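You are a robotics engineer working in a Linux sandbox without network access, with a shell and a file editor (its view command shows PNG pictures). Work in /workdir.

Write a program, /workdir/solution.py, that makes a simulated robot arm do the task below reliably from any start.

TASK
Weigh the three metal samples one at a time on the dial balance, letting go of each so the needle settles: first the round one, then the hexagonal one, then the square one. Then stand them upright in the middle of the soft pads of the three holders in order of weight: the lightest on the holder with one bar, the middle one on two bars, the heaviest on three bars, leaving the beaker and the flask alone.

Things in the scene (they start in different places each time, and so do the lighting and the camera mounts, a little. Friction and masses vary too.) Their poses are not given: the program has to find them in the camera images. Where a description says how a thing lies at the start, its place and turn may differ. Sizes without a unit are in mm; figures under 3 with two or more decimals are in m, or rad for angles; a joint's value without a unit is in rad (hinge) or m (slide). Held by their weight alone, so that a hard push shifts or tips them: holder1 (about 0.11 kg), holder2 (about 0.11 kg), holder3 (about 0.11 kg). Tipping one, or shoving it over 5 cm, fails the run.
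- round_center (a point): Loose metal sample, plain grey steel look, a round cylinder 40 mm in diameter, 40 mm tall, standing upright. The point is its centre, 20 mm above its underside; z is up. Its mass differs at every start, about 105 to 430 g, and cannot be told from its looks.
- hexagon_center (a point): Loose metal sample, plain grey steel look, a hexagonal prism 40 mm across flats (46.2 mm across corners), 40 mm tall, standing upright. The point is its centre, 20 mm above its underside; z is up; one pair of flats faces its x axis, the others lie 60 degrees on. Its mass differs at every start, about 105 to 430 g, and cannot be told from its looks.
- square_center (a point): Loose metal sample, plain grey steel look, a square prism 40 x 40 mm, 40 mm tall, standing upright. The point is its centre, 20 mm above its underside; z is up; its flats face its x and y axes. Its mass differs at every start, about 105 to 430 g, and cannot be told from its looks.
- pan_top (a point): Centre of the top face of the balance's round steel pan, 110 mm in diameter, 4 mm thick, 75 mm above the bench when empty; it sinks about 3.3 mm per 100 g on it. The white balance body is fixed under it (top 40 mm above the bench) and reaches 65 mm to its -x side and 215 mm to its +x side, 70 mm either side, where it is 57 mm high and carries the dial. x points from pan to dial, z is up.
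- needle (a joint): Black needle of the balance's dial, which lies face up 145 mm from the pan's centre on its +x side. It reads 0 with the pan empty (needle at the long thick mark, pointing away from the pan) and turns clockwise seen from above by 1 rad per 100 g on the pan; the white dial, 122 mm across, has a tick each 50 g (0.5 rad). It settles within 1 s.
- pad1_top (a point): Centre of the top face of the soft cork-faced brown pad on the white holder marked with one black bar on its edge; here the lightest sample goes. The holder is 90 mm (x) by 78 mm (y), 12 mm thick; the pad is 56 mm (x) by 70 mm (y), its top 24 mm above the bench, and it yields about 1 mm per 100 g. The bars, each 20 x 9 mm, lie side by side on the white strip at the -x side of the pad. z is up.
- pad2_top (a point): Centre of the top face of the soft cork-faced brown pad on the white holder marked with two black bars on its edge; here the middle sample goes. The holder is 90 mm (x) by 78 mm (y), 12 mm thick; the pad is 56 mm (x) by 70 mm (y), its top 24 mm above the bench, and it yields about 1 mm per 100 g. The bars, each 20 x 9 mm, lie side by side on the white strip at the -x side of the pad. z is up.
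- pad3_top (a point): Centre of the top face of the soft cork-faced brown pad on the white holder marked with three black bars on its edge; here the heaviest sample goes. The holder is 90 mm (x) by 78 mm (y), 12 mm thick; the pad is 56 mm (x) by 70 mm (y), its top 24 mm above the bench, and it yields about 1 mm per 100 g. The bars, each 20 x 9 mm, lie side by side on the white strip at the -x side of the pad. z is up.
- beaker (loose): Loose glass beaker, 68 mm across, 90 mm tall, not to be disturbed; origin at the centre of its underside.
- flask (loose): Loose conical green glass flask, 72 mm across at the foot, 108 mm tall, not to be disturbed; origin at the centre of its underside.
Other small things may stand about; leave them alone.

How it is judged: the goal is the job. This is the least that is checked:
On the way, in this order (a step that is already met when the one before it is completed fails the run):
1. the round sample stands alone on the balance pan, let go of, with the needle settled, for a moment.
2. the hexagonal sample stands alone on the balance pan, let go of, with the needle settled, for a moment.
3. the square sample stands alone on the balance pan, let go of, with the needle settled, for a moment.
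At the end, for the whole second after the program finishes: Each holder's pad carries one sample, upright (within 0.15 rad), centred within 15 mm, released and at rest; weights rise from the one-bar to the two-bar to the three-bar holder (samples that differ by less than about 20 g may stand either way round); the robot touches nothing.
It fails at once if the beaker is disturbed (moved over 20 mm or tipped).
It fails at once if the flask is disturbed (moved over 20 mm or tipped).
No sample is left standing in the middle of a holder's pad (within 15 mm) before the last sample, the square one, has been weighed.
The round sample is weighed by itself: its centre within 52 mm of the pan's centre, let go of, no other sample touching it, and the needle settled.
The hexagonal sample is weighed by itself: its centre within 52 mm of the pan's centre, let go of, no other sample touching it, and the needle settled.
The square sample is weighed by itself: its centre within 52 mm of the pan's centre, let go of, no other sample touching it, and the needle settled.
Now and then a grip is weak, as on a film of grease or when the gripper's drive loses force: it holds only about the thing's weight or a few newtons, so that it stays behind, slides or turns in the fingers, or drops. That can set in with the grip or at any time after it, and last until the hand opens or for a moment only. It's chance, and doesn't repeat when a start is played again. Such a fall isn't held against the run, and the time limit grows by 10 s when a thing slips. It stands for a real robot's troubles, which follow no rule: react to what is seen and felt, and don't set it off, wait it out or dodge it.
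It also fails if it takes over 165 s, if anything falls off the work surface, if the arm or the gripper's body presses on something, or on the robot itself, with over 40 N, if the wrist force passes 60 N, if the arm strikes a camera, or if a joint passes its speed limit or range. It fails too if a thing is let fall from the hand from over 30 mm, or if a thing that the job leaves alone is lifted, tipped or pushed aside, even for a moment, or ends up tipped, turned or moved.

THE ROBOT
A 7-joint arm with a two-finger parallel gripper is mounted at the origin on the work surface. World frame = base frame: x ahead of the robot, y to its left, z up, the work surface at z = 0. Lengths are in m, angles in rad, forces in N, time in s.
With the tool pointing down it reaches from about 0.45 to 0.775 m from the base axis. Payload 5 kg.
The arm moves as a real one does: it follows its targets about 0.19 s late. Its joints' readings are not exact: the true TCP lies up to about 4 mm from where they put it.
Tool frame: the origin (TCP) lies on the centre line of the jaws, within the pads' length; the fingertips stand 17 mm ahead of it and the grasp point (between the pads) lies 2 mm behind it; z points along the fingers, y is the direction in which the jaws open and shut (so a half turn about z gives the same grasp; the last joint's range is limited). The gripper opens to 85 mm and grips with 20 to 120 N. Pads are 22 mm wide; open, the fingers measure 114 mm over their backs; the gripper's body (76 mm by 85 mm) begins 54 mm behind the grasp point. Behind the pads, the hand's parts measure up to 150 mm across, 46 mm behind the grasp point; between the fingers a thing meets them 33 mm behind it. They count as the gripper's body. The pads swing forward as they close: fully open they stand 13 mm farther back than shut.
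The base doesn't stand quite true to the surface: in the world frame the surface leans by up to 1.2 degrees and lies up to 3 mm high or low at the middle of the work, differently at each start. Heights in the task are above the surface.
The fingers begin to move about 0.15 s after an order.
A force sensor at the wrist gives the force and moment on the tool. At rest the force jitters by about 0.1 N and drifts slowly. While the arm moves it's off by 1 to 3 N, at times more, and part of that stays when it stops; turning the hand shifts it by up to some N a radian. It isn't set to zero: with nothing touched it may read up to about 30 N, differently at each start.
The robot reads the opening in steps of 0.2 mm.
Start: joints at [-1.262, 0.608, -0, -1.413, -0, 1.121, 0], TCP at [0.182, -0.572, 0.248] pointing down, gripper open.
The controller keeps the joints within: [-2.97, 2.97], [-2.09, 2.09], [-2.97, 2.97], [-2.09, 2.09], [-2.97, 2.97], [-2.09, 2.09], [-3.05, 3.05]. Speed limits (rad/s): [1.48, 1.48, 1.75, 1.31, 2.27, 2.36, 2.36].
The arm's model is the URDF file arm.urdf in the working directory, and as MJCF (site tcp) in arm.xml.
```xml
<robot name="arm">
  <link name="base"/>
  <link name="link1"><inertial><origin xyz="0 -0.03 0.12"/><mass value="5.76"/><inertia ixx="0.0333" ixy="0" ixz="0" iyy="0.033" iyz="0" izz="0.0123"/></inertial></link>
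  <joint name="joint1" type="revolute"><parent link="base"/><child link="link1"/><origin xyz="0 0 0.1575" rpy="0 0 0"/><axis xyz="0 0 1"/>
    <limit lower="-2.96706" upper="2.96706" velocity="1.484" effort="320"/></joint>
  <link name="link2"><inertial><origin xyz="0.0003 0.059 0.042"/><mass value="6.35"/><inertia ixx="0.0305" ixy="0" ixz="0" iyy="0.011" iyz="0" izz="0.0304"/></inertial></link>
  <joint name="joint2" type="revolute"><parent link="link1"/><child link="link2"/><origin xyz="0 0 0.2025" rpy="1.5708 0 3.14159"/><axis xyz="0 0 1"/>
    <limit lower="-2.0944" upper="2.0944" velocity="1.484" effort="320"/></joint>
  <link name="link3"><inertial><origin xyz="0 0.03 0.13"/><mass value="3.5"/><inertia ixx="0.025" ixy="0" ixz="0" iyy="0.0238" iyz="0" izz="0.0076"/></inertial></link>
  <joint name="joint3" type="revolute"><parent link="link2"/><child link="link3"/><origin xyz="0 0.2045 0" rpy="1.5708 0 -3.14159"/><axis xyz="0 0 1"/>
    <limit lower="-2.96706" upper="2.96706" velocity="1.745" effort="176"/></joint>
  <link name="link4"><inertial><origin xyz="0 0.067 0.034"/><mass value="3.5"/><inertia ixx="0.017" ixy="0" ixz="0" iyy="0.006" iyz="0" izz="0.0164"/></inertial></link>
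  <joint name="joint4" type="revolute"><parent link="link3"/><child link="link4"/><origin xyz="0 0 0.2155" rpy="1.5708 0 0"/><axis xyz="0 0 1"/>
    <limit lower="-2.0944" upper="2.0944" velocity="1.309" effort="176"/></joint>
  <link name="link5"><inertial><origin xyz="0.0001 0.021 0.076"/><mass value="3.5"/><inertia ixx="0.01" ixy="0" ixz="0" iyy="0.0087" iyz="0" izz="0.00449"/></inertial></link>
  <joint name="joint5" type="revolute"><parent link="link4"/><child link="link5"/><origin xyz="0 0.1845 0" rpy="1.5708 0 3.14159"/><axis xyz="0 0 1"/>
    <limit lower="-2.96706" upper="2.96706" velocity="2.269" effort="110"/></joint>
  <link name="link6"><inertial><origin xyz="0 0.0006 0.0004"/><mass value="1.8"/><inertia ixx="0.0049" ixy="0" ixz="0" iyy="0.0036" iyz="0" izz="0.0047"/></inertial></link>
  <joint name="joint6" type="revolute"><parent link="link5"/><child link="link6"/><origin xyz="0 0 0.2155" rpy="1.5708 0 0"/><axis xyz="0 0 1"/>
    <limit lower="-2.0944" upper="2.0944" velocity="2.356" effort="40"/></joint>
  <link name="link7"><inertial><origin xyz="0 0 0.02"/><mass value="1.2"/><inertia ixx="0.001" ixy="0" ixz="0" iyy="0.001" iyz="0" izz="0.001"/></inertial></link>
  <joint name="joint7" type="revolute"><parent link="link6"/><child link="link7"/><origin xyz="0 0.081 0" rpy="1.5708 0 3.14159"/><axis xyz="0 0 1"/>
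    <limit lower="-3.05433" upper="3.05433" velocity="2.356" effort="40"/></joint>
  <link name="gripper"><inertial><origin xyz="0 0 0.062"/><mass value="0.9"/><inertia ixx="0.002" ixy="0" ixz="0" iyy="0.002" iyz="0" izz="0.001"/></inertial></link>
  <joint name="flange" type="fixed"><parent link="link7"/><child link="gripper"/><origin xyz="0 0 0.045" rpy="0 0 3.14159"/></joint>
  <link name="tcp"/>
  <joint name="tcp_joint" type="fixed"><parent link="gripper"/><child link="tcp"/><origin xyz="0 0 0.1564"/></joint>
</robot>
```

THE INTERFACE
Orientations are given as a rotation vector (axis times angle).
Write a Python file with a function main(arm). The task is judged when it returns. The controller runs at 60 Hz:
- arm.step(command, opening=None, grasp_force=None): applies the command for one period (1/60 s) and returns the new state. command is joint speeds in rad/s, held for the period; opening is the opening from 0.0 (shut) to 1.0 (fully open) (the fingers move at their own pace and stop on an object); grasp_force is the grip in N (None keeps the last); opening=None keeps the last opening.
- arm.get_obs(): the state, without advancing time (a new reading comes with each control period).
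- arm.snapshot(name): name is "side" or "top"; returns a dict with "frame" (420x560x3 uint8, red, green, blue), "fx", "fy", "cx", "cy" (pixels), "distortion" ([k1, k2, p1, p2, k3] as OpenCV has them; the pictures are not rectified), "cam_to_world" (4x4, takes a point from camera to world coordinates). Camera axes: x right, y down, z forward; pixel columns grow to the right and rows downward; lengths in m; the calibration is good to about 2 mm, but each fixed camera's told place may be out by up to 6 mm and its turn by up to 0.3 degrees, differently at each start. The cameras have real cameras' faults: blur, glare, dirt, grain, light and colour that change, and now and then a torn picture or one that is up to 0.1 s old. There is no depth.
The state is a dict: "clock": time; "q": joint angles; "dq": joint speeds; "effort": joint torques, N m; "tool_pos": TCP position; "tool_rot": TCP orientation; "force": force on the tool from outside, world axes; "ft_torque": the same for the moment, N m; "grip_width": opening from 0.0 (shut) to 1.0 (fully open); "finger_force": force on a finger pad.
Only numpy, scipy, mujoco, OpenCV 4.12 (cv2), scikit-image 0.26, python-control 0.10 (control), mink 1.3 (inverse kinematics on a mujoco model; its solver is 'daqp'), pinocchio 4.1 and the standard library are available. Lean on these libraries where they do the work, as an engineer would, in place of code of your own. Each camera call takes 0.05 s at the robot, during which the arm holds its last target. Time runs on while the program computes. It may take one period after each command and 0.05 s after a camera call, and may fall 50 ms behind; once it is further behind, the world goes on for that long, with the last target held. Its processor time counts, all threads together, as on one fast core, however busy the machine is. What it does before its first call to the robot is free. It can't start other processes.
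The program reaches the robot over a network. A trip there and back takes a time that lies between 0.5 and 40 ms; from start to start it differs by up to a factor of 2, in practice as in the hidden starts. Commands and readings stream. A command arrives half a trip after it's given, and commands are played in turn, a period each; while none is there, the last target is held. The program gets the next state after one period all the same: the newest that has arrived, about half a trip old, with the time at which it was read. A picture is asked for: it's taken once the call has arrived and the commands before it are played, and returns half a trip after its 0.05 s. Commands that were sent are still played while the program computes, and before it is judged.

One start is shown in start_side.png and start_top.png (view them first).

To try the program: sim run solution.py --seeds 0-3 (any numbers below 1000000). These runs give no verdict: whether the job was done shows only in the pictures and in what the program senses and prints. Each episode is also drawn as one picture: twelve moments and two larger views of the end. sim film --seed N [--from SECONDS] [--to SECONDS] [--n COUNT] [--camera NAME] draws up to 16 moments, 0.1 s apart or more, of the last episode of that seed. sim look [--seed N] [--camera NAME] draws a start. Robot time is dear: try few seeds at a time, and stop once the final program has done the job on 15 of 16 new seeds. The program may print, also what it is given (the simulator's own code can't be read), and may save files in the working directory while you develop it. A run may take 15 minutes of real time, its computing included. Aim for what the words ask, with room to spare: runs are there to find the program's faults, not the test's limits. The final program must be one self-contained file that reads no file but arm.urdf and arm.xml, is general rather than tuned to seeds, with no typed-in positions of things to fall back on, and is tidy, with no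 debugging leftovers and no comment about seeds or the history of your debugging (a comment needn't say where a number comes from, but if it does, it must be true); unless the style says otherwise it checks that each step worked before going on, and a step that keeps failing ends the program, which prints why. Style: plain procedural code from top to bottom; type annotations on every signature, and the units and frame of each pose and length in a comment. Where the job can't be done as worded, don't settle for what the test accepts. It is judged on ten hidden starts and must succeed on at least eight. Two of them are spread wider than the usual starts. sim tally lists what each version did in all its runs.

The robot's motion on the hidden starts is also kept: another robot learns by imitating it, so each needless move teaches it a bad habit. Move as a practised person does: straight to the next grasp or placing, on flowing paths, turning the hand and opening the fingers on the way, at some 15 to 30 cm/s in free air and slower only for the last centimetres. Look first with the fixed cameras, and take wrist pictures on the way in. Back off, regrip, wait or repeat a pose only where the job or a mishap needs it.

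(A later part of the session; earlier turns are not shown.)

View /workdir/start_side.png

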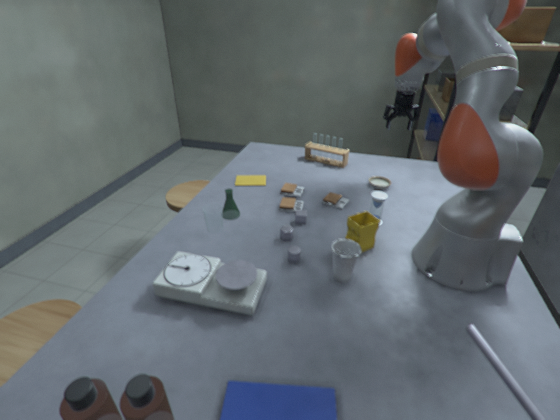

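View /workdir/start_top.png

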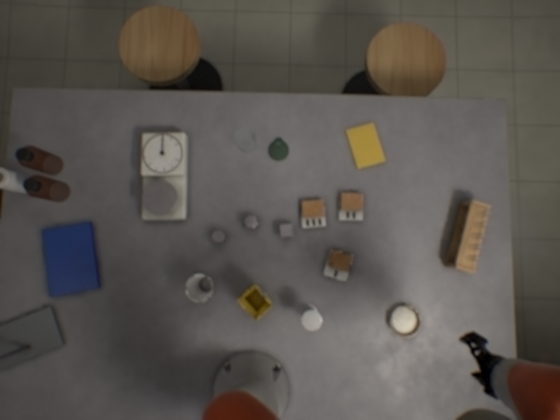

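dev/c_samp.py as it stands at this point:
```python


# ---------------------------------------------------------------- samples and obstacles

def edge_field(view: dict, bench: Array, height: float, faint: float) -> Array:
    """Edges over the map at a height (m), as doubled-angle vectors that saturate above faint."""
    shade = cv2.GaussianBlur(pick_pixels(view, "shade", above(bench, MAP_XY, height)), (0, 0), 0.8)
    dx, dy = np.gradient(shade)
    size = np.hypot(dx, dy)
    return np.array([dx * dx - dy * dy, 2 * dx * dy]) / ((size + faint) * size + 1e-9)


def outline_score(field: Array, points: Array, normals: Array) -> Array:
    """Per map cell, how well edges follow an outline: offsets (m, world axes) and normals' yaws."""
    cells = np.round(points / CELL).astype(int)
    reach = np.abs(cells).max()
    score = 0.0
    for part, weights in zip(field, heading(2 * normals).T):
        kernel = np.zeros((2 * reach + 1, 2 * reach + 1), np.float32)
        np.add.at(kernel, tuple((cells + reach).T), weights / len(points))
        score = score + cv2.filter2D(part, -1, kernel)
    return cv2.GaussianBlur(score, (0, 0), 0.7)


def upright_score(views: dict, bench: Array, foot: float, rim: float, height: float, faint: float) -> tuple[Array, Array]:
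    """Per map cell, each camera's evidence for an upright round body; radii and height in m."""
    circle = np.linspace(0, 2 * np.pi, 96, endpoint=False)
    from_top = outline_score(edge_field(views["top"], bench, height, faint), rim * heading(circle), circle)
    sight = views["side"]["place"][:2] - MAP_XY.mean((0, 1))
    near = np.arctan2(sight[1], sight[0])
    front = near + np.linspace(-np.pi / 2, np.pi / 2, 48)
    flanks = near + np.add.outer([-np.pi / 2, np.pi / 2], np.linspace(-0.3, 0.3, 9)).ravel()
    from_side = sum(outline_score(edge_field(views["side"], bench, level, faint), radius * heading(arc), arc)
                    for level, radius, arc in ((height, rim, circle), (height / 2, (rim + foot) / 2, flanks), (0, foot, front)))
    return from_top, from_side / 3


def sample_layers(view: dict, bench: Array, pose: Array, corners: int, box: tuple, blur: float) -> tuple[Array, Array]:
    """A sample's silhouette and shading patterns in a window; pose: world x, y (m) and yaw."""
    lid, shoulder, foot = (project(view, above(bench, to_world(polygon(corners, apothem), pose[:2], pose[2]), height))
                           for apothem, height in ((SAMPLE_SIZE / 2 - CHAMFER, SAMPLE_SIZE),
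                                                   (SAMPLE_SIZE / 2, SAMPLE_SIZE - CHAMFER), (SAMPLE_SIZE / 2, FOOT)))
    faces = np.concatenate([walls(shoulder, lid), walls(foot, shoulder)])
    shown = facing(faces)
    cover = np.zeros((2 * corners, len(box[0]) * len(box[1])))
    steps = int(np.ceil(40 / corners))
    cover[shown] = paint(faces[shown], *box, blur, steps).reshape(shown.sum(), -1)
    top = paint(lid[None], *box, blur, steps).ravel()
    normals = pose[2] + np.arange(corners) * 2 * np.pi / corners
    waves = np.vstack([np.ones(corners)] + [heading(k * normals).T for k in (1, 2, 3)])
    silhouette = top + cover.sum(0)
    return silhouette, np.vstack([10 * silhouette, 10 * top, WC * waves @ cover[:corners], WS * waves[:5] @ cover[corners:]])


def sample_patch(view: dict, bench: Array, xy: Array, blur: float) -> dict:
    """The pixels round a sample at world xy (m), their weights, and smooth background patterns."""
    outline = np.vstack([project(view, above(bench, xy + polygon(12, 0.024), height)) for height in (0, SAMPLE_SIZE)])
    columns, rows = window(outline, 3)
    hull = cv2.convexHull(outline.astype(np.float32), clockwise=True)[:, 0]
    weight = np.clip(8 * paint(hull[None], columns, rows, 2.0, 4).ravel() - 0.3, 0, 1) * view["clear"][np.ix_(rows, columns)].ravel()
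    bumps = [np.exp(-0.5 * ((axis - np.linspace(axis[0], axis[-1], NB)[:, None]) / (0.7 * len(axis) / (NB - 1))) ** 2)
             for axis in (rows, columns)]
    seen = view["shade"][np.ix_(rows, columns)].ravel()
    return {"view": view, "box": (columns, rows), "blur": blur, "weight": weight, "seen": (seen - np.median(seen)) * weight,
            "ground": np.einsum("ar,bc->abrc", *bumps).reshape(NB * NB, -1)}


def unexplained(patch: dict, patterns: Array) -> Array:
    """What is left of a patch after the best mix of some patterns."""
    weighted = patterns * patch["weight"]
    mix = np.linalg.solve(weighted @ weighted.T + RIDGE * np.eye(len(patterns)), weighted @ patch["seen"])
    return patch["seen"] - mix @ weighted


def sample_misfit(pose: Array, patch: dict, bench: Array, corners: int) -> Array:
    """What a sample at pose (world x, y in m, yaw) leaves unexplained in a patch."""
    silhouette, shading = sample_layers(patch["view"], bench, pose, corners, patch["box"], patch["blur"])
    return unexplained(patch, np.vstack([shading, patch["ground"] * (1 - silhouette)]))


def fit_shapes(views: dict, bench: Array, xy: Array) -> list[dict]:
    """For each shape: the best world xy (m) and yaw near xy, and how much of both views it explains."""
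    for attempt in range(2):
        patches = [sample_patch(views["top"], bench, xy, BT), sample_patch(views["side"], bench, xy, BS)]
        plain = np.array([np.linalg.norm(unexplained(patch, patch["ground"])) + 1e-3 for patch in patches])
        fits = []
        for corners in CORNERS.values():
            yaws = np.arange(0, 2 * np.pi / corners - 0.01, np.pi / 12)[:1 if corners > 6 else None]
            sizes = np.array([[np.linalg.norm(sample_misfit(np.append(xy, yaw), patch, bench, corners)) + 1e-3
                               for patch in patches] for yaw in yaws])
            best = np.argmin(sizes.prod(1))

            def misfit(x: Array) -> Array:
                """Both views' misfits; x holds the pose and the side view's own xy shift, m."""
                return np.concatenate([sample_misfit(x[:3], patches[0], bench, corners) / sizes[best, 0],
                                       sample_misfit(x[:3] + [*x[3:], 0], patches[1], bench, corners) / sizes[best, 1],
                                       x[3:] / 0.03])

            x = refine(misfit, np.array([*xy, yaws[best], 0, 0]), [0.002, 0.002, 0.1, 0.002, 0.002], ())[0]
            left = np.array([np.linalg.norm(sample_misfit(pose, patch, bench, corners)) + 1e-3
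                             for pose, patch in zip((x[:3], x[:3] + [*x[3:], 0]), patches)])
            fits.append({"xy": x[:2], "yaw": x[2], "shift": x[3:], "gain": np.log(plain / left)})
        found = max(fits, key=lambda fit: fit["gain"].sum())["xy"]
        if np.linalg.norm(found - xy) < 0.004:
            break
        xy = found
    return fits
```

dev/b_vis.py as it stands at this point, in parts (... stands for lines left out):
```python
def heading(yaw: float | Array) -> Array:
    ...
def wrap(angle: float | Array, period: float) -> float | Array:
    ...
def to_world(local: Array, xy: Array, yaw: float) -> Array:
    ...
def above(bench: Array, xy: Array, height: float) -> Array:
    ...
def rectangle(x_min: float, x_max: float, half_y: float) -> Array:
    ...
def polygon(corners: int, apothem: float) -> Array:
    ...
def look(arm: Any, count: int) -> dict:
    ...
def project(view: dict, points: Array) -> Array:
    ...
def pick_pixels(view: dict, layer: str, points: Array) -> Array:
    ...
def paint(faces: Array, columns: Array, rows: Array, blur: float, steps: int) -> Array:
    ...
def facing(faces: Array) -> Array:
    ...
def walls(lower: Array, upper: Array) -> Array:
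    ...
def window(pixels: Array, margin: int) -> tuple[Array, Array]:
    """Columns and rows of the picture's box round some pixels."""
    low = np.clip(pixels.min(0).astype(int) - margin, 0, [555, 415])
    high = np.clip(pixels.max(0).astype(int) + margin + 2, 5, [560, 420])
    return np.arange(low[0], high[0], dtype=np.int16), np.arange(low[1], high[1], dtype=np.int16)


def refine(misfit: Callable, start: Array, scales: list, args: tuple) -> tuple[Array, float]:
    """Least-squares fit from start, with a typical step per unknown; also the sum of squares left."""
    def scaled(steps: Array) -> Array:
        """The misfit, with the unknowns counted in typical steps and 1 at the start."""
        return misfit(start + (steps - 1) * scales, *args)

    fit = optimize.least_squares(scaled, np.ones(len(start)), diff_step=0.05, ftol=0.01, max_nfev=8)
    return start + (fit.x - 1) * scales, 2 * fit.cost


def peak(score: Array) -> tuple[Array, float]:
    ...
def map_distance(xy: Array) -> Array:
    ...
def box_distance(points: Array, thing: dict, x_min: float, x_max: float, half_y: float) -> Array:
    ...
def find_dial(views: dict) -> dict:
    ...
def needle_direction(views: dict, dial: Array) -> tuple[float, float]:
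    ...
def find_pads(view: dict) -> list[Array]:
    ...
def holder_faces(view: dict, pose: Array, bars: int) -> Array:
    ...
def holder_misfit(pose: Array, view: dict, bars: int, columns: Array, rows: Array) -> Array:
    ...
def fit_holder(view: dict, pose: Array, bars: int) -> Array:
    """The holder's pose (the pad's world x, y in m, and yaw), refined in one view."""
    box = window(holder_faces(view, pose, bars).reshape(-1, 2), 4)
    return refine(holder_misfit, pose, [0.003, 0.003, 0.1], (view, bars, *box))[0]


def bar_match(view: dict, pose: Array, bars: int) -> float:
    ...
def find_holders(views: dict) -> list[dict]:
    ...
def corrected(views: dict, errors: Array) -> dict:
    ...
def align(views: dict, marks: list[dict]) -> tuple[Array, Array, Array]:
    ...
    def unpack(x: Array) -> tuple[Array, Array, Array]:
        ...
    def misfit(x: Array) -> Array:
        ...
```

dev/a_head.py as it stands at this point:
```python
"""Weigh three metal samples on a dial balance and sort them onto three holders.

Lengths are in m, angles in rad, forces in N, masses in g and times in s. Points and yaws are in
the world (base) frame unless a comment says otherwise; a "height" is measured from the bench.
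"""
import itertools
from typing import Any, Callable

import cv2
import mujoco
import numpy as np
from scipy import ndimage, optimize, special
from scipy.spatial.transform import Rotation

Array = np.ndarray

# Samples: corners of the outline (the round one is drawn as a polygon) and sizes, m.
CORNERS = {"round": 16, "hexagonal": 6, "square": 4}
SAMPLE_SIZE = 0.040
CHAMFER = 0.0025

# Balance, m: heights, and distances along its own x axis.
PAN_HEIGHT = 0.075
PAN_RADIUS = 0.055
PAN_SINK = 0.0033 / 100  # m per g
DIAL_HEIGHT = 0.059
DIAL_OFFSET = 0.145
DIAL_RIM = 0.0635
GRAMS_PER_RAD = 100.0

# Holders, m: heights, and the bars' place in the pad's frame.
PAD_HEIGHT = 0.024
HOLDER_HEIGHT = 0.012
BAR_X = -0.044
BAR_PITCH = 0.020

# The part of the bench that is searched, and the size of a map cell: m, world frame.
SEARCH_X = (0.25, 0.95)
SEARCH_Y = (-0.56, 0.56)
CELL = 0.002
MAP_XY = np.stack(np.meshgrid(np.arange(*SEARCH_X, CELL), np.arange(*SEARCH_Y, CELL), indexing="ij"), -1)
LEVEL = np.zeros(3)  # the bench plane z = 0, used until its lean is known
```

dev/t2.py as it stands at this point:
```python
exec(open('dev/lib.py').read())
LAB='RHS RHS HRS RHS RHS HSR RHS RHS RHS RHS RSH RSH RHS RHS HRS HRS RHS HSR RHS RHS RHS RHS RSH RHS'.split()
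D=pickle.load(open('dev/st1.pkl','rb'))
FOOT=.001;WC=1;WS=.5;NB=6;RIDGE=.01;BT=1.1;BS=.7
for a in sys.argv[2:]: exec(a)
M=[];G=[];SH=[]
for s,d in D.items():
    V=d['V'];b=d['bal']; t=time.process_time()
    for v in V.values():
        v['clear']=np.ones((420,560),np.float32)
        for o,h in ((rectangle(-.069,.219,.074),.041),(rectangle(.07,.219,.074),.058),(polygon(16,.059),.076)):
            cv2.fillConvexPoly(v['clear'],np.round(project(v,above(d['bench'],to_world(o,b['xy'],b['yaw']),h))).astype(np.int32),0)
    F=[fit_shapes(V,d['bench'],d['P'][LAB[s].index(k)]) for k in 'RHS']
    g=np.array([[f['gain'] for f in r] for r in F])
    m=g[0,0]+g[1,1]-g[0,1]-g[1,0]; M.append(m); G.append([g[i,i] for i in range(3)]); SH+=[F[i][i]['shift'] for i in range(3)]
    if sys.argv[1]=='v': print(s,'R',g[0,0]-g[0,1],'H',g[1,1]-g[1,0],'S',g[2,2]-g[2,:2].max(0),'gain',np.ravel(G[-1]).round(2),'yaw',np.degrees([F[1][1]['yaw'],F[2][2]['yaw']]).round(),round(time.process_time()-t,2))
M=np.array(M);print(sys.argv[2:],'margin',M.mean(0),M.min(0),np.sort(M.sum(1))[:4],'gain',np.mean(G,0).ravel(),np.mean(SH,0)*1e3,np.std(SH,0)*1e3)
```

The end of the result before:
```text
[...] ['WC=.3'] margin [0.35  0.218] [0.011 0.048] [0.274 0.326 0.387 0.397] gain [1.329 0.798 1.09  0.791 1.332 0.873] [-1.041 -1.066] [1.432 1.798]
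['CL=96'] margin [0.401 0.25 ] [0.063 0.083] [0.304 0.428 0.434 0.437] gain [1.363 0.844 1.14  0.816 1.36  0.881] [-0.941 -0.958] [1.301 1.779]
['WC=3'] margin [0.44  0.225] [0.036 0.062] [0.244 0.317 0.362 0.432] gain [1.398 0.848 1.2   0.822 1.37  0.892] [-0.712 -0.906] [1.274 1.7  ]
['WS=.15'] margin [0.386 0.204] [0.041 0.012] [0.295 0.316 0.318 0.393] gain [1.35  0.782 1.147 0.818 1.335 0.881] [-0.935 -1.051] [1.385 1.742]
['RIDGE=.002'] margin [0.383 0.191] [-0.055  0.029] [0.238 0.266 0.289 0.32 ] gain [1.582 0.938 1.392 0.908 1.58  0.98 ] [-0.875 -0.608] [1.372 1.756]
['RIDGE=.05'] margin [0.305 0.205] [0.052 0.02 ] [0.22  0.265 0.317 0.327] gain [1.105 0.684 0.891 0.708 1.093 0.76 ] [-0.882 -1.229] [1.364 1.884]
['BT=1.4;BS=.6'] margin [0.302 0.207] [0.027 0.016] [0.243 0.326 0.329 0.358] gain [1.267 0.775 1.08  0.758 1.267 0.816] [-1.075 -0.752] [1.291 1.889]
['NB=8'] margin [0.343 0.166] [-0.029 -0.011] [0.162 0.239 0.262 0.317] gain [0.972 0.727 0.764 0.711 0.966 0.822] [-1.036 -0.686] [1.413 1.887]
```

```bash
cd /workdir; python - <<'E'
exec(open('dev/ed.py').read())
f='dev/c_samp.py'
t=open(f).read(); t=t[:t.index('def sample_layers')]; open(f,'w').write(t+'''def sample_layers(view: dict, base: Array, pose: Array, corners: int, box: tuple) -> Array:
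    """A sample's silhouette, top face and shading patterns in a window.

    base: the plane it stands on, as for the bench; pose: world x, y (m) and yaw.
    """
    half = SAMPLE_SIZE / 2
    lid, shoulder, foot = (
        project(view, above(base, to_world(polygon(corners, apothem), pose[:2], pose[2]), height))
        for apothem, height in ((half - CHAMFER, SAMPLE_SIZE), (half, SAMPLE_SIZE - CHAMFER), (half, 0.001)))
    faces = np.concatenate([walls(shoulder, lid), walls(foot, shoulder)])
    shown = facing(faces)
    steps = int(np.ceil(40 / corners))
    top = paint(lid[None], *box, view["blur"], steps).ravel()
    cover = np.zeros((2 * corners, top.size))
    cover[shown] = paint(faces[shown], *box, view["blur"], steps).reshape(shown.sum(), -1)
    normals = pose[2] + np.arange(corners) * 2 * np.pi / corners
    waves = np.vstack([np.ones(corners)] + [heading(k * normals).T for k in (1, 2, 3)])
    return np.vstack([top + cover.sum(0), top, waves @ cover[:corners], 0.5 * waves[:5] @ cover[corners:]])


def sample_patch(view: dict, base: Array, xy: Array, screens: list[Array]) -> dict:
    """The pixels round a sample at world xy (m), their weights, and smooth background patterns.

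    screens: world outlines, m, of faces that may hide part of the sample.
    """
    outline = np.vstack([project(view, above(base, xy + polygon(12, 0.024), height)) for height in (0, SAMPLE_SIZE)])
    columns, rows = window(outline, 3)
    hull = cv2.convexHull(outline.astype(np.float32), clockwise=True)[:, 0]
    weight = np.clip(8 * paint(hull[None], columns, rows, 2.0, 4)[0] - 0.3, 0, 1)
    for screen in screens:
        cv2.fillConvexPoly(weight, np.round(project(view, screen) - [columns[0], rows[0]]).astype(np.int32), 0)
    bumps = [np.exp(-0.5 * ((axis - np.linspace(axis[0], axis[-1], 6)[:, None]) / (0.14 * len(axis))) ** 2)
             for axis in (rows, columns)]
    seen = view["shade"][np.ix_(rows, columns)]
    seen = np.minimum(seen, np.percentile(seen, 97)) - np.median(seen)  # without the glints
    return {"view": view, "box": (columns, rows), "weight": weight.ravel(), "seen": (seen * weight).ravel(),
            "smooth": np.einsum("ar,bc->abrc", *bumps).reshape(36, -1)}


def unexplained(patch: dict, patterns: Array) -> Array:
    """What is left of a patch after the best mix of some patterns, and the price of that mix."""
    price = 0.1
    weighted = patterns * patch["weight"]
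    mix = np.linalg.solve(weighted @ weighted.T + price ** 2 * np.eye(len(patterns)), weighted @ patch["seen"])
    return np.concatenate([patch["seen"] - mix @ weighted, price * mix, [1e-3]])


def sample_misfit(pose: Array, patch: dict, base: Array, corners: int) -> Array:
    """What an upright sample at pose (world x, y in m, yaw) leaves unexplained in a patch."""
    layers = sample_layers(patch["view"], base, pose, corners, patch["box"])
    silhouette, top = layers[:2]
    regions = (1 - silhouette, 0.3 * top, 0.3 * (silhouette - top))
    return unexplained(patch, np.vstack([layers] + [patch["smooth"] * region for region in regions]))


def fit_shape(patches: list[dict], base: Array, xy: Array, shape: str) -> dict:
    """The best world xy (m) and yaw of a shape near xy; "gain" tells how much of the patches it explains."""
    corners = CORNERS[shape]
    yaws = [0.0] if shape == "round" else np.radians(np.arange(0, 360 // corners, 15))

    def parts(x: Array) -> list[Array]:
        """Each patch's misfit; x holds the pose and an xy shift, m, that only a second view gets."""
        return [sample_misfit(x[:3] + np.append(k * x[3:], 0), patch, base, corners) for k, patch in enumerate(patches)]

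    def misfit(x: Array, sizes: Array) -> Array:
        """The misfits, each over its size, and a prior on the shift."""
        return np.concatenate([part / size for part, size in zip(parts(x), sizes)] + [x[3:] / 0.03])

    starts = [np.array([*xy, yaw, 0, 0]) for yaw in yaws]
    first = np.array([[np.linalg.norm(part) for part in parts(start)] for start in starts])
    best = np.argmin(first.prod(1))
    fit = refine(misfit, starts[best], [0.002, 0.002, 0.1, 0.002, 0.002], (first[best],))
    gains = [np.log(np.linalg.norm(unexplained(patch, patch["smooth"])) / np.linalg.norm(part))
             for patch, part in zip(patches, parts(fit))]
    return {"shape": shape, "xy": fit[:2], "yaw": fit[2], "gain": np.mean(gains)}


def balance_faces(scene: dict) -> list[Array]:
    """World outlines, m, a little oversize, of the balance's body, dial housing and pan."""
    balance = scene["balance"]
    return [above(scene["bench"], to_world(outline, balance["xy"], balance["yaw"]), height)
            for outline, height in ((rectangle(*BODY_EXTENT), BODY_HEIGHT), (rectangle(*HOUSING_EXTENT), DIAL_HEIGHT),
                                    (polygon(16, PAN_RADIUS + 0.004), PAN_HEIGHT))]


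def fixture_distance(scene: dict) -> Array:
    """Distance, m, of each map cell from the balance and the holders."""
    return np.min([box_distance(MAP_XY, scene["balance"], *BODY_EXTENT)]
                  + [box_distance(MAP_XY, holder, *HOLDER_EXTENT) for holder in scene["holders"]], 0)


def find_samples(views: dict, scene: dict) -> list[dict]:
    """The round, the hexagonal and the square sample on the bench: world xy (m), yaw, underside's height."""
    bench, screens = scene["bench"], balance_faces(scene)
    score = upright_score(views, bench, 0.0205, 0.0205, 0.039, 0.01)
    reach = map_distance(np.zeros(2))
    score[(scene["room"] < 0.015) | (reach < REACH[0]) | (reach > REACH[1])] = 0
    fits = []
    while len(fits) < 5:
        xy, value = peak(score)
        if len(fits) >= 3 and value < 0.7:
            break
        for _ in range(3):
            patches = [sample_patch(view, bench, xy, screens) for view in views.values()]
            guess, xy = xy, fit_shape(patches, bench, xy, "round")["xy"]
            if np.linalg.norm(xy - guess) < 0.003:
                break
        score[(map_distance(peak(score)[0]) < 0.02) | (map_distance(xy) < 0.048)] = 0
        if all(np.linalg.norm(xy - row[0]["xy"]) > SAMPLE_SIZE for row in fits):
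            fits.append([fit_shape(patches, bench, xy, shape) for shape in CORNERS])
    gains = np.array([[fit["gain"] for fit in row] for row in fits]).T
    kinds, spots = optimize.linear_sum_assignment(gains, maximize=True)
    DBG('samples', np.round(gains.T, 2).tolist(), spots)
    if gains[kinds, spots].min() < SEEN_GAIN:
        raise RuntimeError("the three samples cannot be seen")
    return [{**fits[spot][kind], "level": 0.0} for kind, spot in zip(kinds, spots)]


def find_bystanders(views: dict, scene: dict) -> Array:
    """World points, m, on the flask, the beaker and any other tall thing."""
    bench = scene["bench"]
    room = np.min([scene["room"]] + [map_distance(sample["xy"]) - 0.024 for sample in scene["samples"]], 0)
    colour = np.log(pick_pixels(views["top"], "rgb", above(bench, MAP_XY, 0.012)).clip(0) + 10)
    green = colour[..., 1] - np.maximum(colour[..., 0], colour[..., 2]) - 0.15 * colour[..., 0]
    flask, v1 = peak((cv2.blur(green, (27, 27)) - cv2.blur(green, (55, 55))) * (room > 0.03))
    room = np.minimum(room, map_distance(flask) - FLASK_RADIUS)

    # Strong edges that both cameras put at the same place, high up, belong to something tall.
    top, side = (np.hypot(*edge_field(view, bench, 0.11, 0.025)) > 0.5 for view in views.values())
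    tall = top & ndimage.maximum_filter(side, 9) & (room > 0.065)
    glass = upright_score(views, bench, BEAKER_RADIUS - 0.003, BEAKER_RADIUS, BEAKER_HEIGHT, 0.003)
    beaker, v2 = peak(glass * (room > 0.03) * (cv2.blur(tall.astype(np.float32), (55, 55)) < 0.08))
    DBG('flask', flask, round(v1, 2), 'beaker', beaker, round(v2, 2))
    return np.vstack([above(bench, flask + polygon(16, FLASK_RADIUS), 0.03),
                      above(bench, flask + polygon(16, 0.028), 0.065),
                      above(bench, flask + polygon(12, 0.017), FLASK_HEIGHT),
                      above(bench, beaker + polygon(20, BEAKER_RADIUS + 0.003), BEAKER_HEIGHT),
                      above(bench, MAP_XY[::4, ::4][(tall & (map_distance(beaker) > 0.05))[::4, ::4]], 0.15)])


def survey(arm: Any) -> dict:
    """Find everything from the fixed cameras. Places in m and yaws in rad, world frame."""
    views = look(arm, 6)
    holders = find_holders(views)
    errors, bench, places = align(views, [find_dial(views)] + holders)
    views = corrected(views, errors)
    dial = above(bench, places[0], DIAL_HEIGHT)
    yaw, lead = needle_direction(views, dial)
    if lead < 2:
        raise RuntimeError("the needle cannot be seen")
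    scene = {"errors": errors, "bench": bench, "views": views,
             "balance": {"xy": dial[:2] - DIAL_OFFSET * heading(yaw), "yaw": yaw, "dial": dial},
             "holders": [{"xy": xy, "yaw": holder["yaw"]} for xy, holder in zip(places[1:], holders)]}
    scene["room"] = fixture_distance(scene)
    scene["samples"] = find_samples(views, scene)
    scene["bystanders"] = find_bystanders(views, scene)
    return scene
''')
rep(f,'faint: float) -> tuple[Array, Array]:\n    """Per map cell, each camera\'s','faint: float) -> Array:\n    """Per map cell, both cameras\'')
rep(f,'return from_top, from_side / 3','return from_top + from_side / 3')
f='dev/b_vis.py'
rep(f,'args: tuple) -> tuple[Array, float]:','args: tuple) -> Array:'); rep(f,'; also the sum of squares left',''); rep(f,' * scales, 2 * fit.cost',' * scales'); rep(f,'(view, bars, *box))[0]','(view, bars, *box))')
f='dev/a_head.py'
rep(f,'"top": 1.2','"top": 1.1')
rep(f,'CHAMFER = 0.0025\n','CHAMFER = 0.0025\nSEEN_GAIN = 0.35  # how much of a picture a sample\'s model must explain for it to count as seen\n')
rep(f,'DIAL_HEIGHT =','BODY_HEIGHT = 0.040\nBODY_EXTENT = (-0.068, 0.218, 0.073)\nHOUSING_EXTENT = (0.070, 0.218, 0.073)\nDIAL_HEIGHT =')
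open(f,'a').write('REACH = (0.39, 0.80)  # m from the base axis\n')
E
cat > dev/t3.py <<'E'
exec(open('dev/lib.py').read())
L=pickle.load(open('dev/lab.pkl','rb'));T=[]
for s in range(int(sys.argv[1]),int(sys.argv[1])+24):
    t=time.process_time(); S=survey(Fake(s))
    print(s,round(time.process_time()-t,2),[round(1e3*np.linalg.norm(a['xy']-b)) for a,b in zip(S['samples'],L.get(s,[]))])
    v=S['views']['top']; im=np.ascontiguousarray((v['rgb'][...,::-1]*130/np.median(v['rgb'][100:350,100:420])).clip(0,255).astype(np.uint8))
    for p in project(v,S['bystanders']): cv2.circle(im,tuple(np.round(p).astype(int)),0,(0,0,255))
    for a in S['samples']: cv2.putText(im,a['shape'][0],tuple(project(v,above(S['bench'],a['xy'],.04)).astype(int)+8),0,.4,(255,0,0))
    T.append(im[80:360,110:420])
cv2.imwrite('dev/m.png',np.vstack([np.hstack(T[i:i+6]) for i in range(0,24,6)]))
E
export OPENBLAS_NUM_THREADS=1; python dev/t3.py 0 | grep -v '^holders\|^dial\|^align'
```

View /workdir/dev/m.png

```text
samples [[1.1, 0.89, 0.66], [0.79, 0.9, 0.63], [0.7, 0.8, 1.35]] [0 1 2]
Traceback (most recent call last):
  File "/workdir/dev/t3.py", line 4, in <module>
    t=time.process_time(); S=survey(Fake(s))
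                             ~~~~~~^^^^^^^^^
  File "dev/c_samp.py", line 193, in survey
    scene["bystanders"] = find_bystanders(views, scene)
                          ~~~~~~~~~~~~~~~^^^^^^^^^^^^^^
  File "dev/c_samp.py", line 163, in find_bystanders
    room = np.minimum(room, map_distance(flask) - FLASK_RADIUS)
                                                  ^^^^^^^^^^^^
NameError: name 'FLASK_RADIUS' is not defined. Did you mean: 'PAN_RADIUS'?
```

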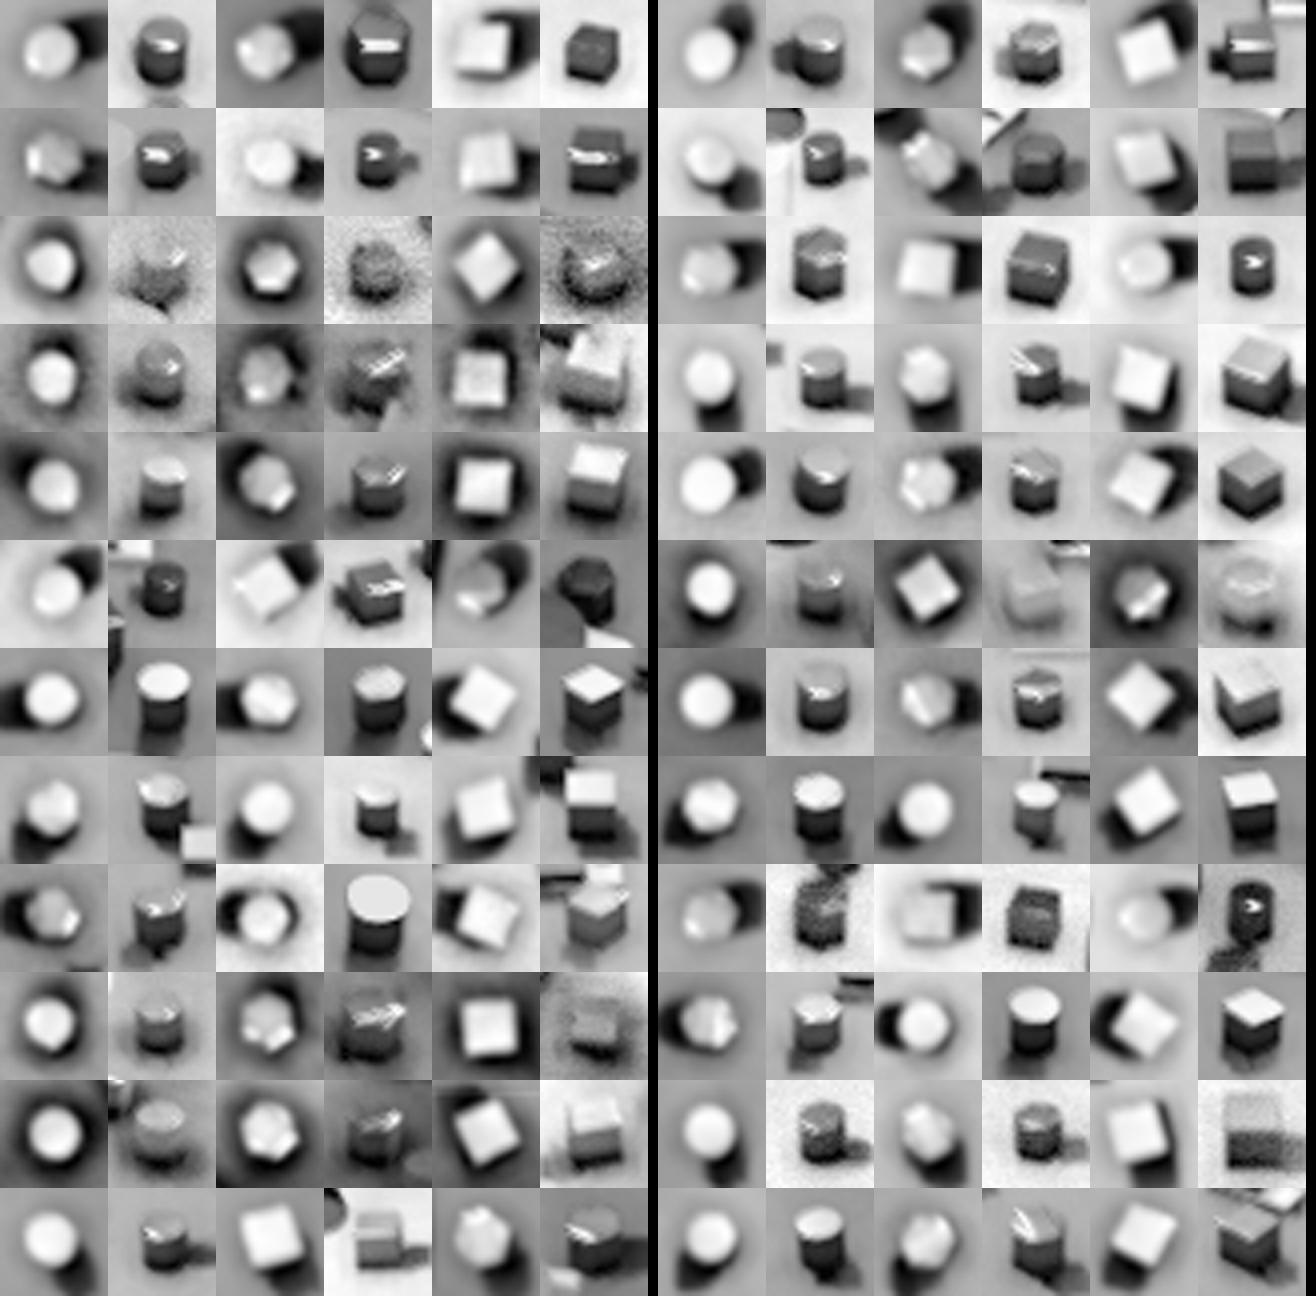

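```bash
cd /workdir; grep -q FLASK_RADIUS dev/a_head.py || python - <<'E'
exec(open('dev/ed.py').read())
rep('dev/a_head.py','# The part of','''# Glassware, m.
BEAKER_RADIUS, BEAKER_HEIGHT = 0.034, 0.090
FLASK_RADIUS, FLASK_HEIGHT = 0.036, 0.108

# The part of''')
E
export OPENBLAS_NUM_THREADS=1; rm dev/m.png; python dev/t3.py 0 | grep -v '^holders\|^dial\|^align'
```

View /workdir/dev/m.png

```text
samples [[1.1, 0.89, 0.66], [0.79, 0.9, 0.63], [0.7, 0.8, 1.35]] [0 1 2]
flask [ 0.774 -0.099] 0.12 beaker [0.814 0.011] 0.86
0 1.82 [0, 3, 2]
samples [[1.02, 0.88, 0.66], [0.81, 1.15, 0.68], [0.51, 0.53, 0.98], [0.53, 0.69, 0.57]] [0 1 2]
flask [ 0.795 -0.073] 0.13 beaker [0.764 0.093] 0.97
1 1.96 [0, 1, 3]
samples [[0.65, 0.78, 0.47], [0.91, 0.79, 0.6], [0.78, 0.75, 0.98]] [1 0 2]
flask [0.394 0.486] 0.09 beaker [0.728 0.098] 0.81
2 1.91 [2, 3, 4]
samples [[0.8, 0.71, 0.6], [0.52, 0.72, 0.51], [0.79, 0.84, 1.36], [0.63, 0.7, 0.51]] [0 1 2]
flask [0.376 0.478] 0.09 beaker [0.723 0.056] 1.13
3 2.15 [2, 1, 3]
samples [[0.95, 0.8, 0.5], [0.66, 0.94, 0.51], [0.41, 0.41, 0.64], [0.45, 0.48, 0.44]] [0 1 2]
flask [ 0.808 -0.083] 0.17 beaker [0.748 0.11 ] 1.19
4 2.43 [1, 1, 1]
samples [[0.92, 1.13, 0.6], [0.61, 0.65, 1.05], [0.98, 0.88, 0.6]] [2 0 1]
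flask [ 0.814 -0.126] 0.09 beaker [0.747 0.056] 0.97
5 2.0 [2, 2, 3]
samples [[0.94, 0.83, 0.58], [0.53, 0.57, 0.47], [0.55, 0.59, 0.98]] [0 1 2]
flask [ 0.821 -0.133] 0.12 beaker [0.74  0.089] 1.1
6 1.91 [3, 4, 1]
samples [[1.06, 0.91, 0.6], [0.91, 1.1, 0.65], [0.66, 0.65, 1.05], [0.62, 0.69, 0.5], [0.54, 0.61, 0.63]] [0 1 2]
flask [ 0.798 -0.152] 0.1 beaker [0.771 0.033] 1.28
7 2.08 [1, 3, 4]
samples [[1.3, 1.16, 0.83], [0.77, 1.05, 0.58], [0.67, 0.69, 1.36]] [0 1 2]
flask [ 0.767 -0.107] 0.13 beaker [ 0.313 -0.109] 0.95
8 1.5 [1, 3, 1]
samples [[0.93, 0.78, 0.61], [0.83, 1.07, 0.61], [0.45, 0.52, 1.07]] [0 1 2]
flask [ 0.808 -0.12 ] 0.09 beaker [0.775 0.051] 0.88
9 1.67 [4, 1, 0]
samples [[1.01, 0.82, 0.66], [0.5, 0.52, 0.79], [0.68, 0.87, 0.56]] [0 2 1]
flask [ 0.785 -0.091] 0.11 beaker [0.781 0.093] 0.84
10 1.58 [2, 4, 4]
samples [[1.25, 1.02, 0.68], [0.62, 0.57, 1.0], [0.61, 0.79, 0.61]] [0 2 1]
flask [ 0.744 -0.139] 0.08 beaker [0.786 0.068] 0.88
11 1.61 [1, 4, 3]
samples [[1.34, 1.09, 0.66], [0.96, 1.26, 0.66], [0.56, 0.54, 1.02]] [0 1 2]
flask [ 0.776 -0.153] 0.13 beaker [0.755 0.067] 0.97
12 1.81 [0, 1, 2]
samples [[1.28, 0.96, 0.65], [0.82, 1.01, 0.65], [0.48, 0.5, 1.1]] [0 1 2]
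flask [ 0.795 -0.159] 0.11 beaker [0.737 0.101] 0.93
13 1.71 [0, 2, 4]
samples [[0.78, 0.89, 0.61], [1.28, 1.14, 0.8], [0.78, 0.79, 1.22]] [1 0 2]
flask [0.421 0.492] 0.09 beaker [0.772 0.086] 1.18
14 1.69 [2, 2, 1]
samples [[1.07, 1.22, 0.79], [1.12, 0.98, 0.75], [0.61, 0.69, 1.29]] [1 0 2]
flask [0.375 0.483] 0.11 beaker [0.793 0.082] 1.02
15 1.76 [1, 3, 3]
samples [[0.72, 0.88, 0.54], [1.1, 1.0, 0.6], [0.59, 0.6, 0.92]] [1 0 2]
flask [ 0.786 -0.119] 0.15 beaker [0.718 0.088] 0.91
16 1.44 [2, 2, 3]
samples [[0.84, 1.02, 0.57], [0.51, 0.62, 0.92], [0.87, 0.8, 0.58]] [2 0 1]
flask [ 0.753 -0.058] 0.12 beaker [0.741 0.109] 0.78
17 1.73 [31, 1, 2]
samples [[1.1, 0.98, 0.63], [0.63, 0.88, 0.57], [0.54, 0.57, 0.94]] [0 1 2]
flask [ 0.795 -0.095] 0.11 beaker [0.785 0.048] 1.4
18 1.58 [1, 2, 3]
samples [[0.76, 1.04, 0.57], [1.14, 1.05, 0.71], [0.45, 0.49, 1.11]] [1 0 2]
flask [ 0.826 -0.079] 0.12 beaker [0.772 0.077] 0.83
19 1.75 [2, 2, 0]
samples [[1.26, 1.02, 0.77], [0.74, 1.04, 0.67], [0.58, 0.6, 1.2]] [0 1 2]
flask [ 0.797 -0.085] 0.13 beaker [ 0.304 -0.114] 0.98
20 1.62 [3, 2, 4]
samples [[1.04, 0.84, 0.56], [0.7, 0.87, 0.48], [0.62, 0.7, 1.2], [0.53, 0.5, 0.43]] [0 1 2]
flask [ 0.824 -0.084] 0.13 beaker [ 0.786 -0.011] 0.71
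21 1.98 [0, 3, 1]
samples [[1.2, 0.95, 0.65], [0.57, 0.63, 0.9], [0.82, 1.0, 0.64]] [0 2 1]
flask [0.376 0.48 ] 0.1 beaker [0.786 0.06 ] 1.08
22 1.64 [2, 2, 1]
samples [[1.13, 0.99, 0.68], [0.76, 0.96, 0.65], [0.49, 0.49, 1.0]] [0 1 2]
flask [ 0.814 -0.112] 0.12 beaker [0.801 0.109] 1.11
23 1.64 [2, 2, 5]
```

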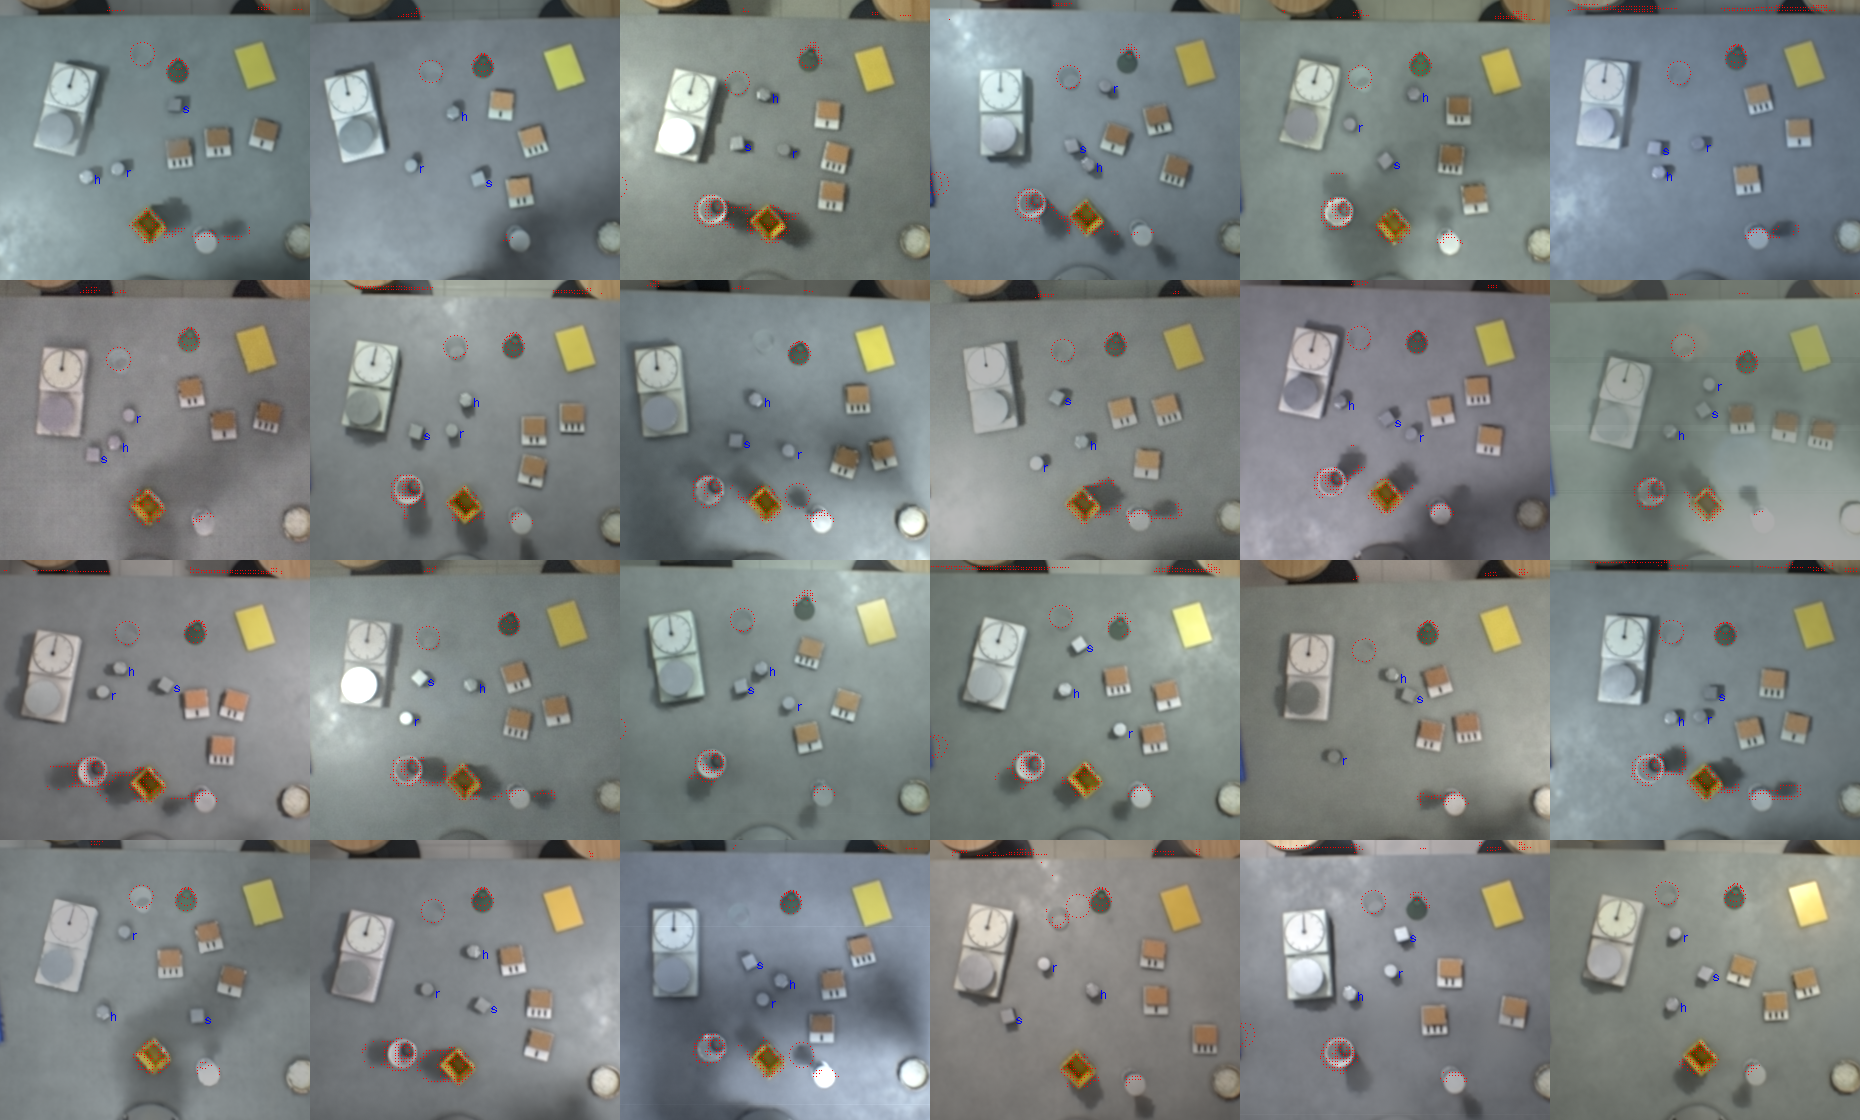

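```bash
cd /workdir; python - <<'E'
exec(open('dev/ed.py').read())
f='dev/c_samp.py'
setfn(f,'find_bystanders','''
def find_flask(view: dict, scene: dict) -> Array:
    """World xy, m, of the greenest patch of the flask's size."""
    colour = np.log(pick_pixels(view, "rgb", above(scene["bench"], MAP_XY, 0.015)).clip(0) + 10)
    colour = cv2.GaussianBlur(colour - np.median(colour[::8, ::8], (0, 1)), (0, 0), 2)
    green = (colour[..., 1] - np.maximum(colour[..., 0], colour[..., 2])).clip(0)
    return peak((cv2.GaussianBlur(green, (0, 0), 9) - cv2.blur(green, (61, 61))) * (scene["room"] > 0.03))[0]


def find_bystanders(views: dict, scene: dict) -> Array:
    """World points, m, on the flask, on whatever may be the beaker, and on other tall things."""
    bench, flask = scene["bench"], scene["flask"]
    room = np.min([scene["room"]] + [map_distance(sample["xy"]) - 0.024 for sample in scene["samples"]], 0)
    points = [above(bench, flask + polygon(16, radius), height)
              for radius, height in ((FLASK_RADIUS, 0.03), (0.028, 0.065), (0.017, FLASK_HEIGHT))]

    glass = upright_score(views, bench, BEAKER_RADIUS - 0.003, BEAKER_RADIUS, BEAKER_HEIGHT, 0.003)
    glass *= (room > 0.03) & (map_distance(np.zeros(2)) > REACH[0])
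    enough = 0.85 * glass.max()
    for _ in range(3):
        beaker, value = peak(glass)
        if value < enough:
            break
        DBG('beaker', beaker, round(value, 2))
        points.append(above(bench, beaker + polygon(20, BEAKER_RADIUS + 0.003), BEAKER_HEIGHT))
        room = np.minimum(room, map_distance(beaker) - BEAKER_RADIUS)
        glass[room < 0.03] = 0

    # Strong edges that both cameras put at the same place, high up, belong to something tall.
    top, side = (np.hypot(*edge_field(view, bench, 0.11, 0.025)) > 0.5 for view in views.values())
    tall = top & ndimage.maximum_filter(side, 9) & (room > 0.065)
    return np.vstack(points + [above(bench, MAP_XY[::4, ::4][tall[::4, ::4]], 0.15)])
''')
rep(f,'''    scene["samples"] =''','''    scene["flask"] = find_flask(views["top"], scene)
    scene["room"] = np.minimum(scene["room"], map_distance(scene["flask"]) - FLASK_RADIUS)
    scene["samples"] =''')
E
cat > dev/t4.py <<'E'
exec(open('dev/lib.py').read())
VERB[0]=False
for s in range(int(sys.argv[1]),int(sys.argv[2])):
    S=survey(Fake(s));V=S['views'];b=S['bench']
    sc=upright_score(V,b,.0205,.0205,.039,.01); r=map_distance(np.zeros(2)); sc[(S['room']<.015)|(r<.39)|(r>.8)]=0
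    sh=pick_pixels(V['top'],'shade',above(b,MAP_XY,.04)); o=[]
    for k in range(5):
        p,v=peak(sc); d=map_distance(p); sc[d<.035]=0
        real=min(np.linalg.norm(p-a['xy']) for a in S['samples'])<.012
        o.append(f"{'R' if real else 'g'} {v:.2f} {sh[d<.012].mean()-np.median(sh[(d<.08)&(S['room']>.01)]):+.2f}")
    print(s,' | '.join(o),S['flask'])
E
export OPENBLAS_NUM_THREADS=1; python dev/t4.py 0 24 & python dev/t3.py 0 | grep  '^beaker' | tr '\n' ' ' > dev/o; wait; cat dev/o
```

```text
0 R 1.48 +0.19 | R 1.34 +0.24 | R 0.96 +0.01 | g 0.76 -0.34 | g 0.65 -0.41 [ 0.774 -0.098]
1 R 1.40 +0.21 | R 1.35 +0.14 | R 1.16 +0.20 | g 0.50 +0.50 | g 0.47 +0.03 [ 0.794 -0.072]
2 R 1.26 +0.12 | R 1.08 +0.05 | R 1.02 +0.20 | g 0.68 -0.46 | g 0.66 +0.22 [ 0.829 -0.129]
3 R 1.14 +0.00 | R 1.12 +0.09 | R 1.03 +0.07 | g 0.81 -0.48 | g 0.71 -0.02 [ 0.796 -0.128]
4 R 1.20 +0.09 | R 1.18 +0.10 | R 0.84 +0.19 | g 0.71 +0.29 | g 0.55 +0.01 [ 0.807 -0.084]
5 R 1.41 +0.18 | R 1.25 +0.18 | R 1.14 +0.01 | g 0.79 -0.40 | g 0.76 -0.49 [ 0.813 -0.124]
6 R 1.29 +0.18 | R 0.99 +0.14 | R 0.84 +0.14 | g 0.59 +0.30 | g 0.51 -0.02 [ 0.819 -0.133]
7 R 1.42 +0.13 | R 1.37 +0.17 | R 1.00 +0.12 | g 0.89 -0.44 | g 0.86 -0.51 [ 0.8   -0.151]
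8 R 1.40 +0.20 | R 1.31 +0.21 | R 1.04 +0.20 | g 0.47 +0.34 | g 0.45 -0.17 [ 0.765 -0.11 ]
9 R 1.41 +0.20 | R 1.32 +0.12 | R 0.99 +0.14 | g 0.69 -0.51 | g 0.62 -0.44 [ 0.809 -0.118]
10 R 1.29 +0.07 | R 0.89 +0.04 | R 0.85 -0.00 | g 0.61 -0.47 | g 0.51 -0.27 [ 0.783 -0.09 ]
11 R 1.25 +0.17 | R 0.84 +0.12 | R 0.75 +0.11 | g 0.57 +0.02 | g 0.52 +0.08 [ 0.741 -0.14 ]
12 R 1.60 +0.25 | R 1.54 +0.21 | R 1.11 +0.15 | g 1.11 -0.41 | g 0.91 -0.33 [ 0.775 -0.156]
13 R 1.51 +0.52 | R 1.42 +0.20 | R 1.05 +0.39 | g 0.58 +0.00 | g 0.47 +0.24 [ 0.793 -0.156]
14 R 1.40 +0.15 | R 1.36 +0.16 | R 1.15 +0.16 | g 0.70 -0.01 | g 0.62 -0.37 [ 0.837 -0.112]
15 R 1.63 +0.38 | R 1.50 +0.41 | R 1.22 +0.40 | g 0.64 -0.32 | g 0.56 -0.26 [ 0.776 -0.108]
16 R 1.20 +0.12 | R 1.18 +0.01 | R 1.03 +0.09 | g 0.78 -0.22 | g 0.56 +0.26 [ 0.783 -0.119]
17 R 1.34 +0.11 | R 0.97 -0.05 | R 0.93 +0.02 | g 0.84 -0.48 | g 0.76 -0.50 [ 0.752 -0.056]
18 R 1.35 +0.13 | R 1.08 +0.14 | R 0.84 +0.26 | g 0.66 +0.02 | g 0.54 +0.31 [ 0.793 -0.095]
19 R 1.48 +0.23 | R 1.45 +0.09 | R 1.02 +0.12 | g 0.65 -0.38 | g 0.62 -0.32 [ 0.827 -0.081]
20 R 1.31 +0.25 | R 1.10 +0.23 | R 1.02 +0.27 | g 0.55 +0.38 | g 0.43 -0.16 [ 0.795 -0.087]
21 R 1.49 +0.31 | R 1.23 +0.12 | R 1.10 +0.15 | g 0.76 +0.02 | g 0.63 -0.46 [ 0.82  -0.084]
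22 R 1.44 +0.37 | R 1.28 +0.44 | R 1.12 +0.34 | g 0.73 -0.52 | g 0.68 -0.46 [ 0.785 -0.073]
23 R 1.49 +0.26 | R 1.22 +0.17 | R 0.95 +0.22 | g 0.80 -0.43 | g 0.53 -0.39 [ 0.814 -0.113]
beaker [0.814 0.011] 0.86 beaker [ 0.277 -0.277] 0.75 beaker [0.764 0.093] 0.97 beaker [0.728 0.098] 0.81 beaker [0.723 0.056] 1.13 beaker [0.748 0.11 ] 1.19 beaker [0.747 0.056] 0.97 beaker [0.74  0.089] 1.1 beaker [0.771 0.033] 1.28 beaker [0.791 0.007] 0.68 beaker [0.775 0.051] 0.88 beaker [0.781 0.093] 0.84 beaker [ 0.258 -0.434] 0.76 beaker [0.786 0.068] 0.88 beaker [0.755 0.067] 0.97 beaker [0.31 0.26] 0.86 beaker [0.737 0.101] 0.93 beaker [0.772 0.086] 1.18 beaker [0.793 0.082] 1.02 beaker [0.718 0.088] 0.91 beaker [0.741 0.109] 0.78 beaker [0.785 0.048] 1.4 beaker [0.323 0.241] 0.94 beaker [0.772 0.077] 0.83 beaker [ 0.252 -0.472] 0.74 beaker [0.75 0.05] 1.26 beaker [0.786 0.06 ] 1.08 beaker [0.801 0.109] 1.11
```

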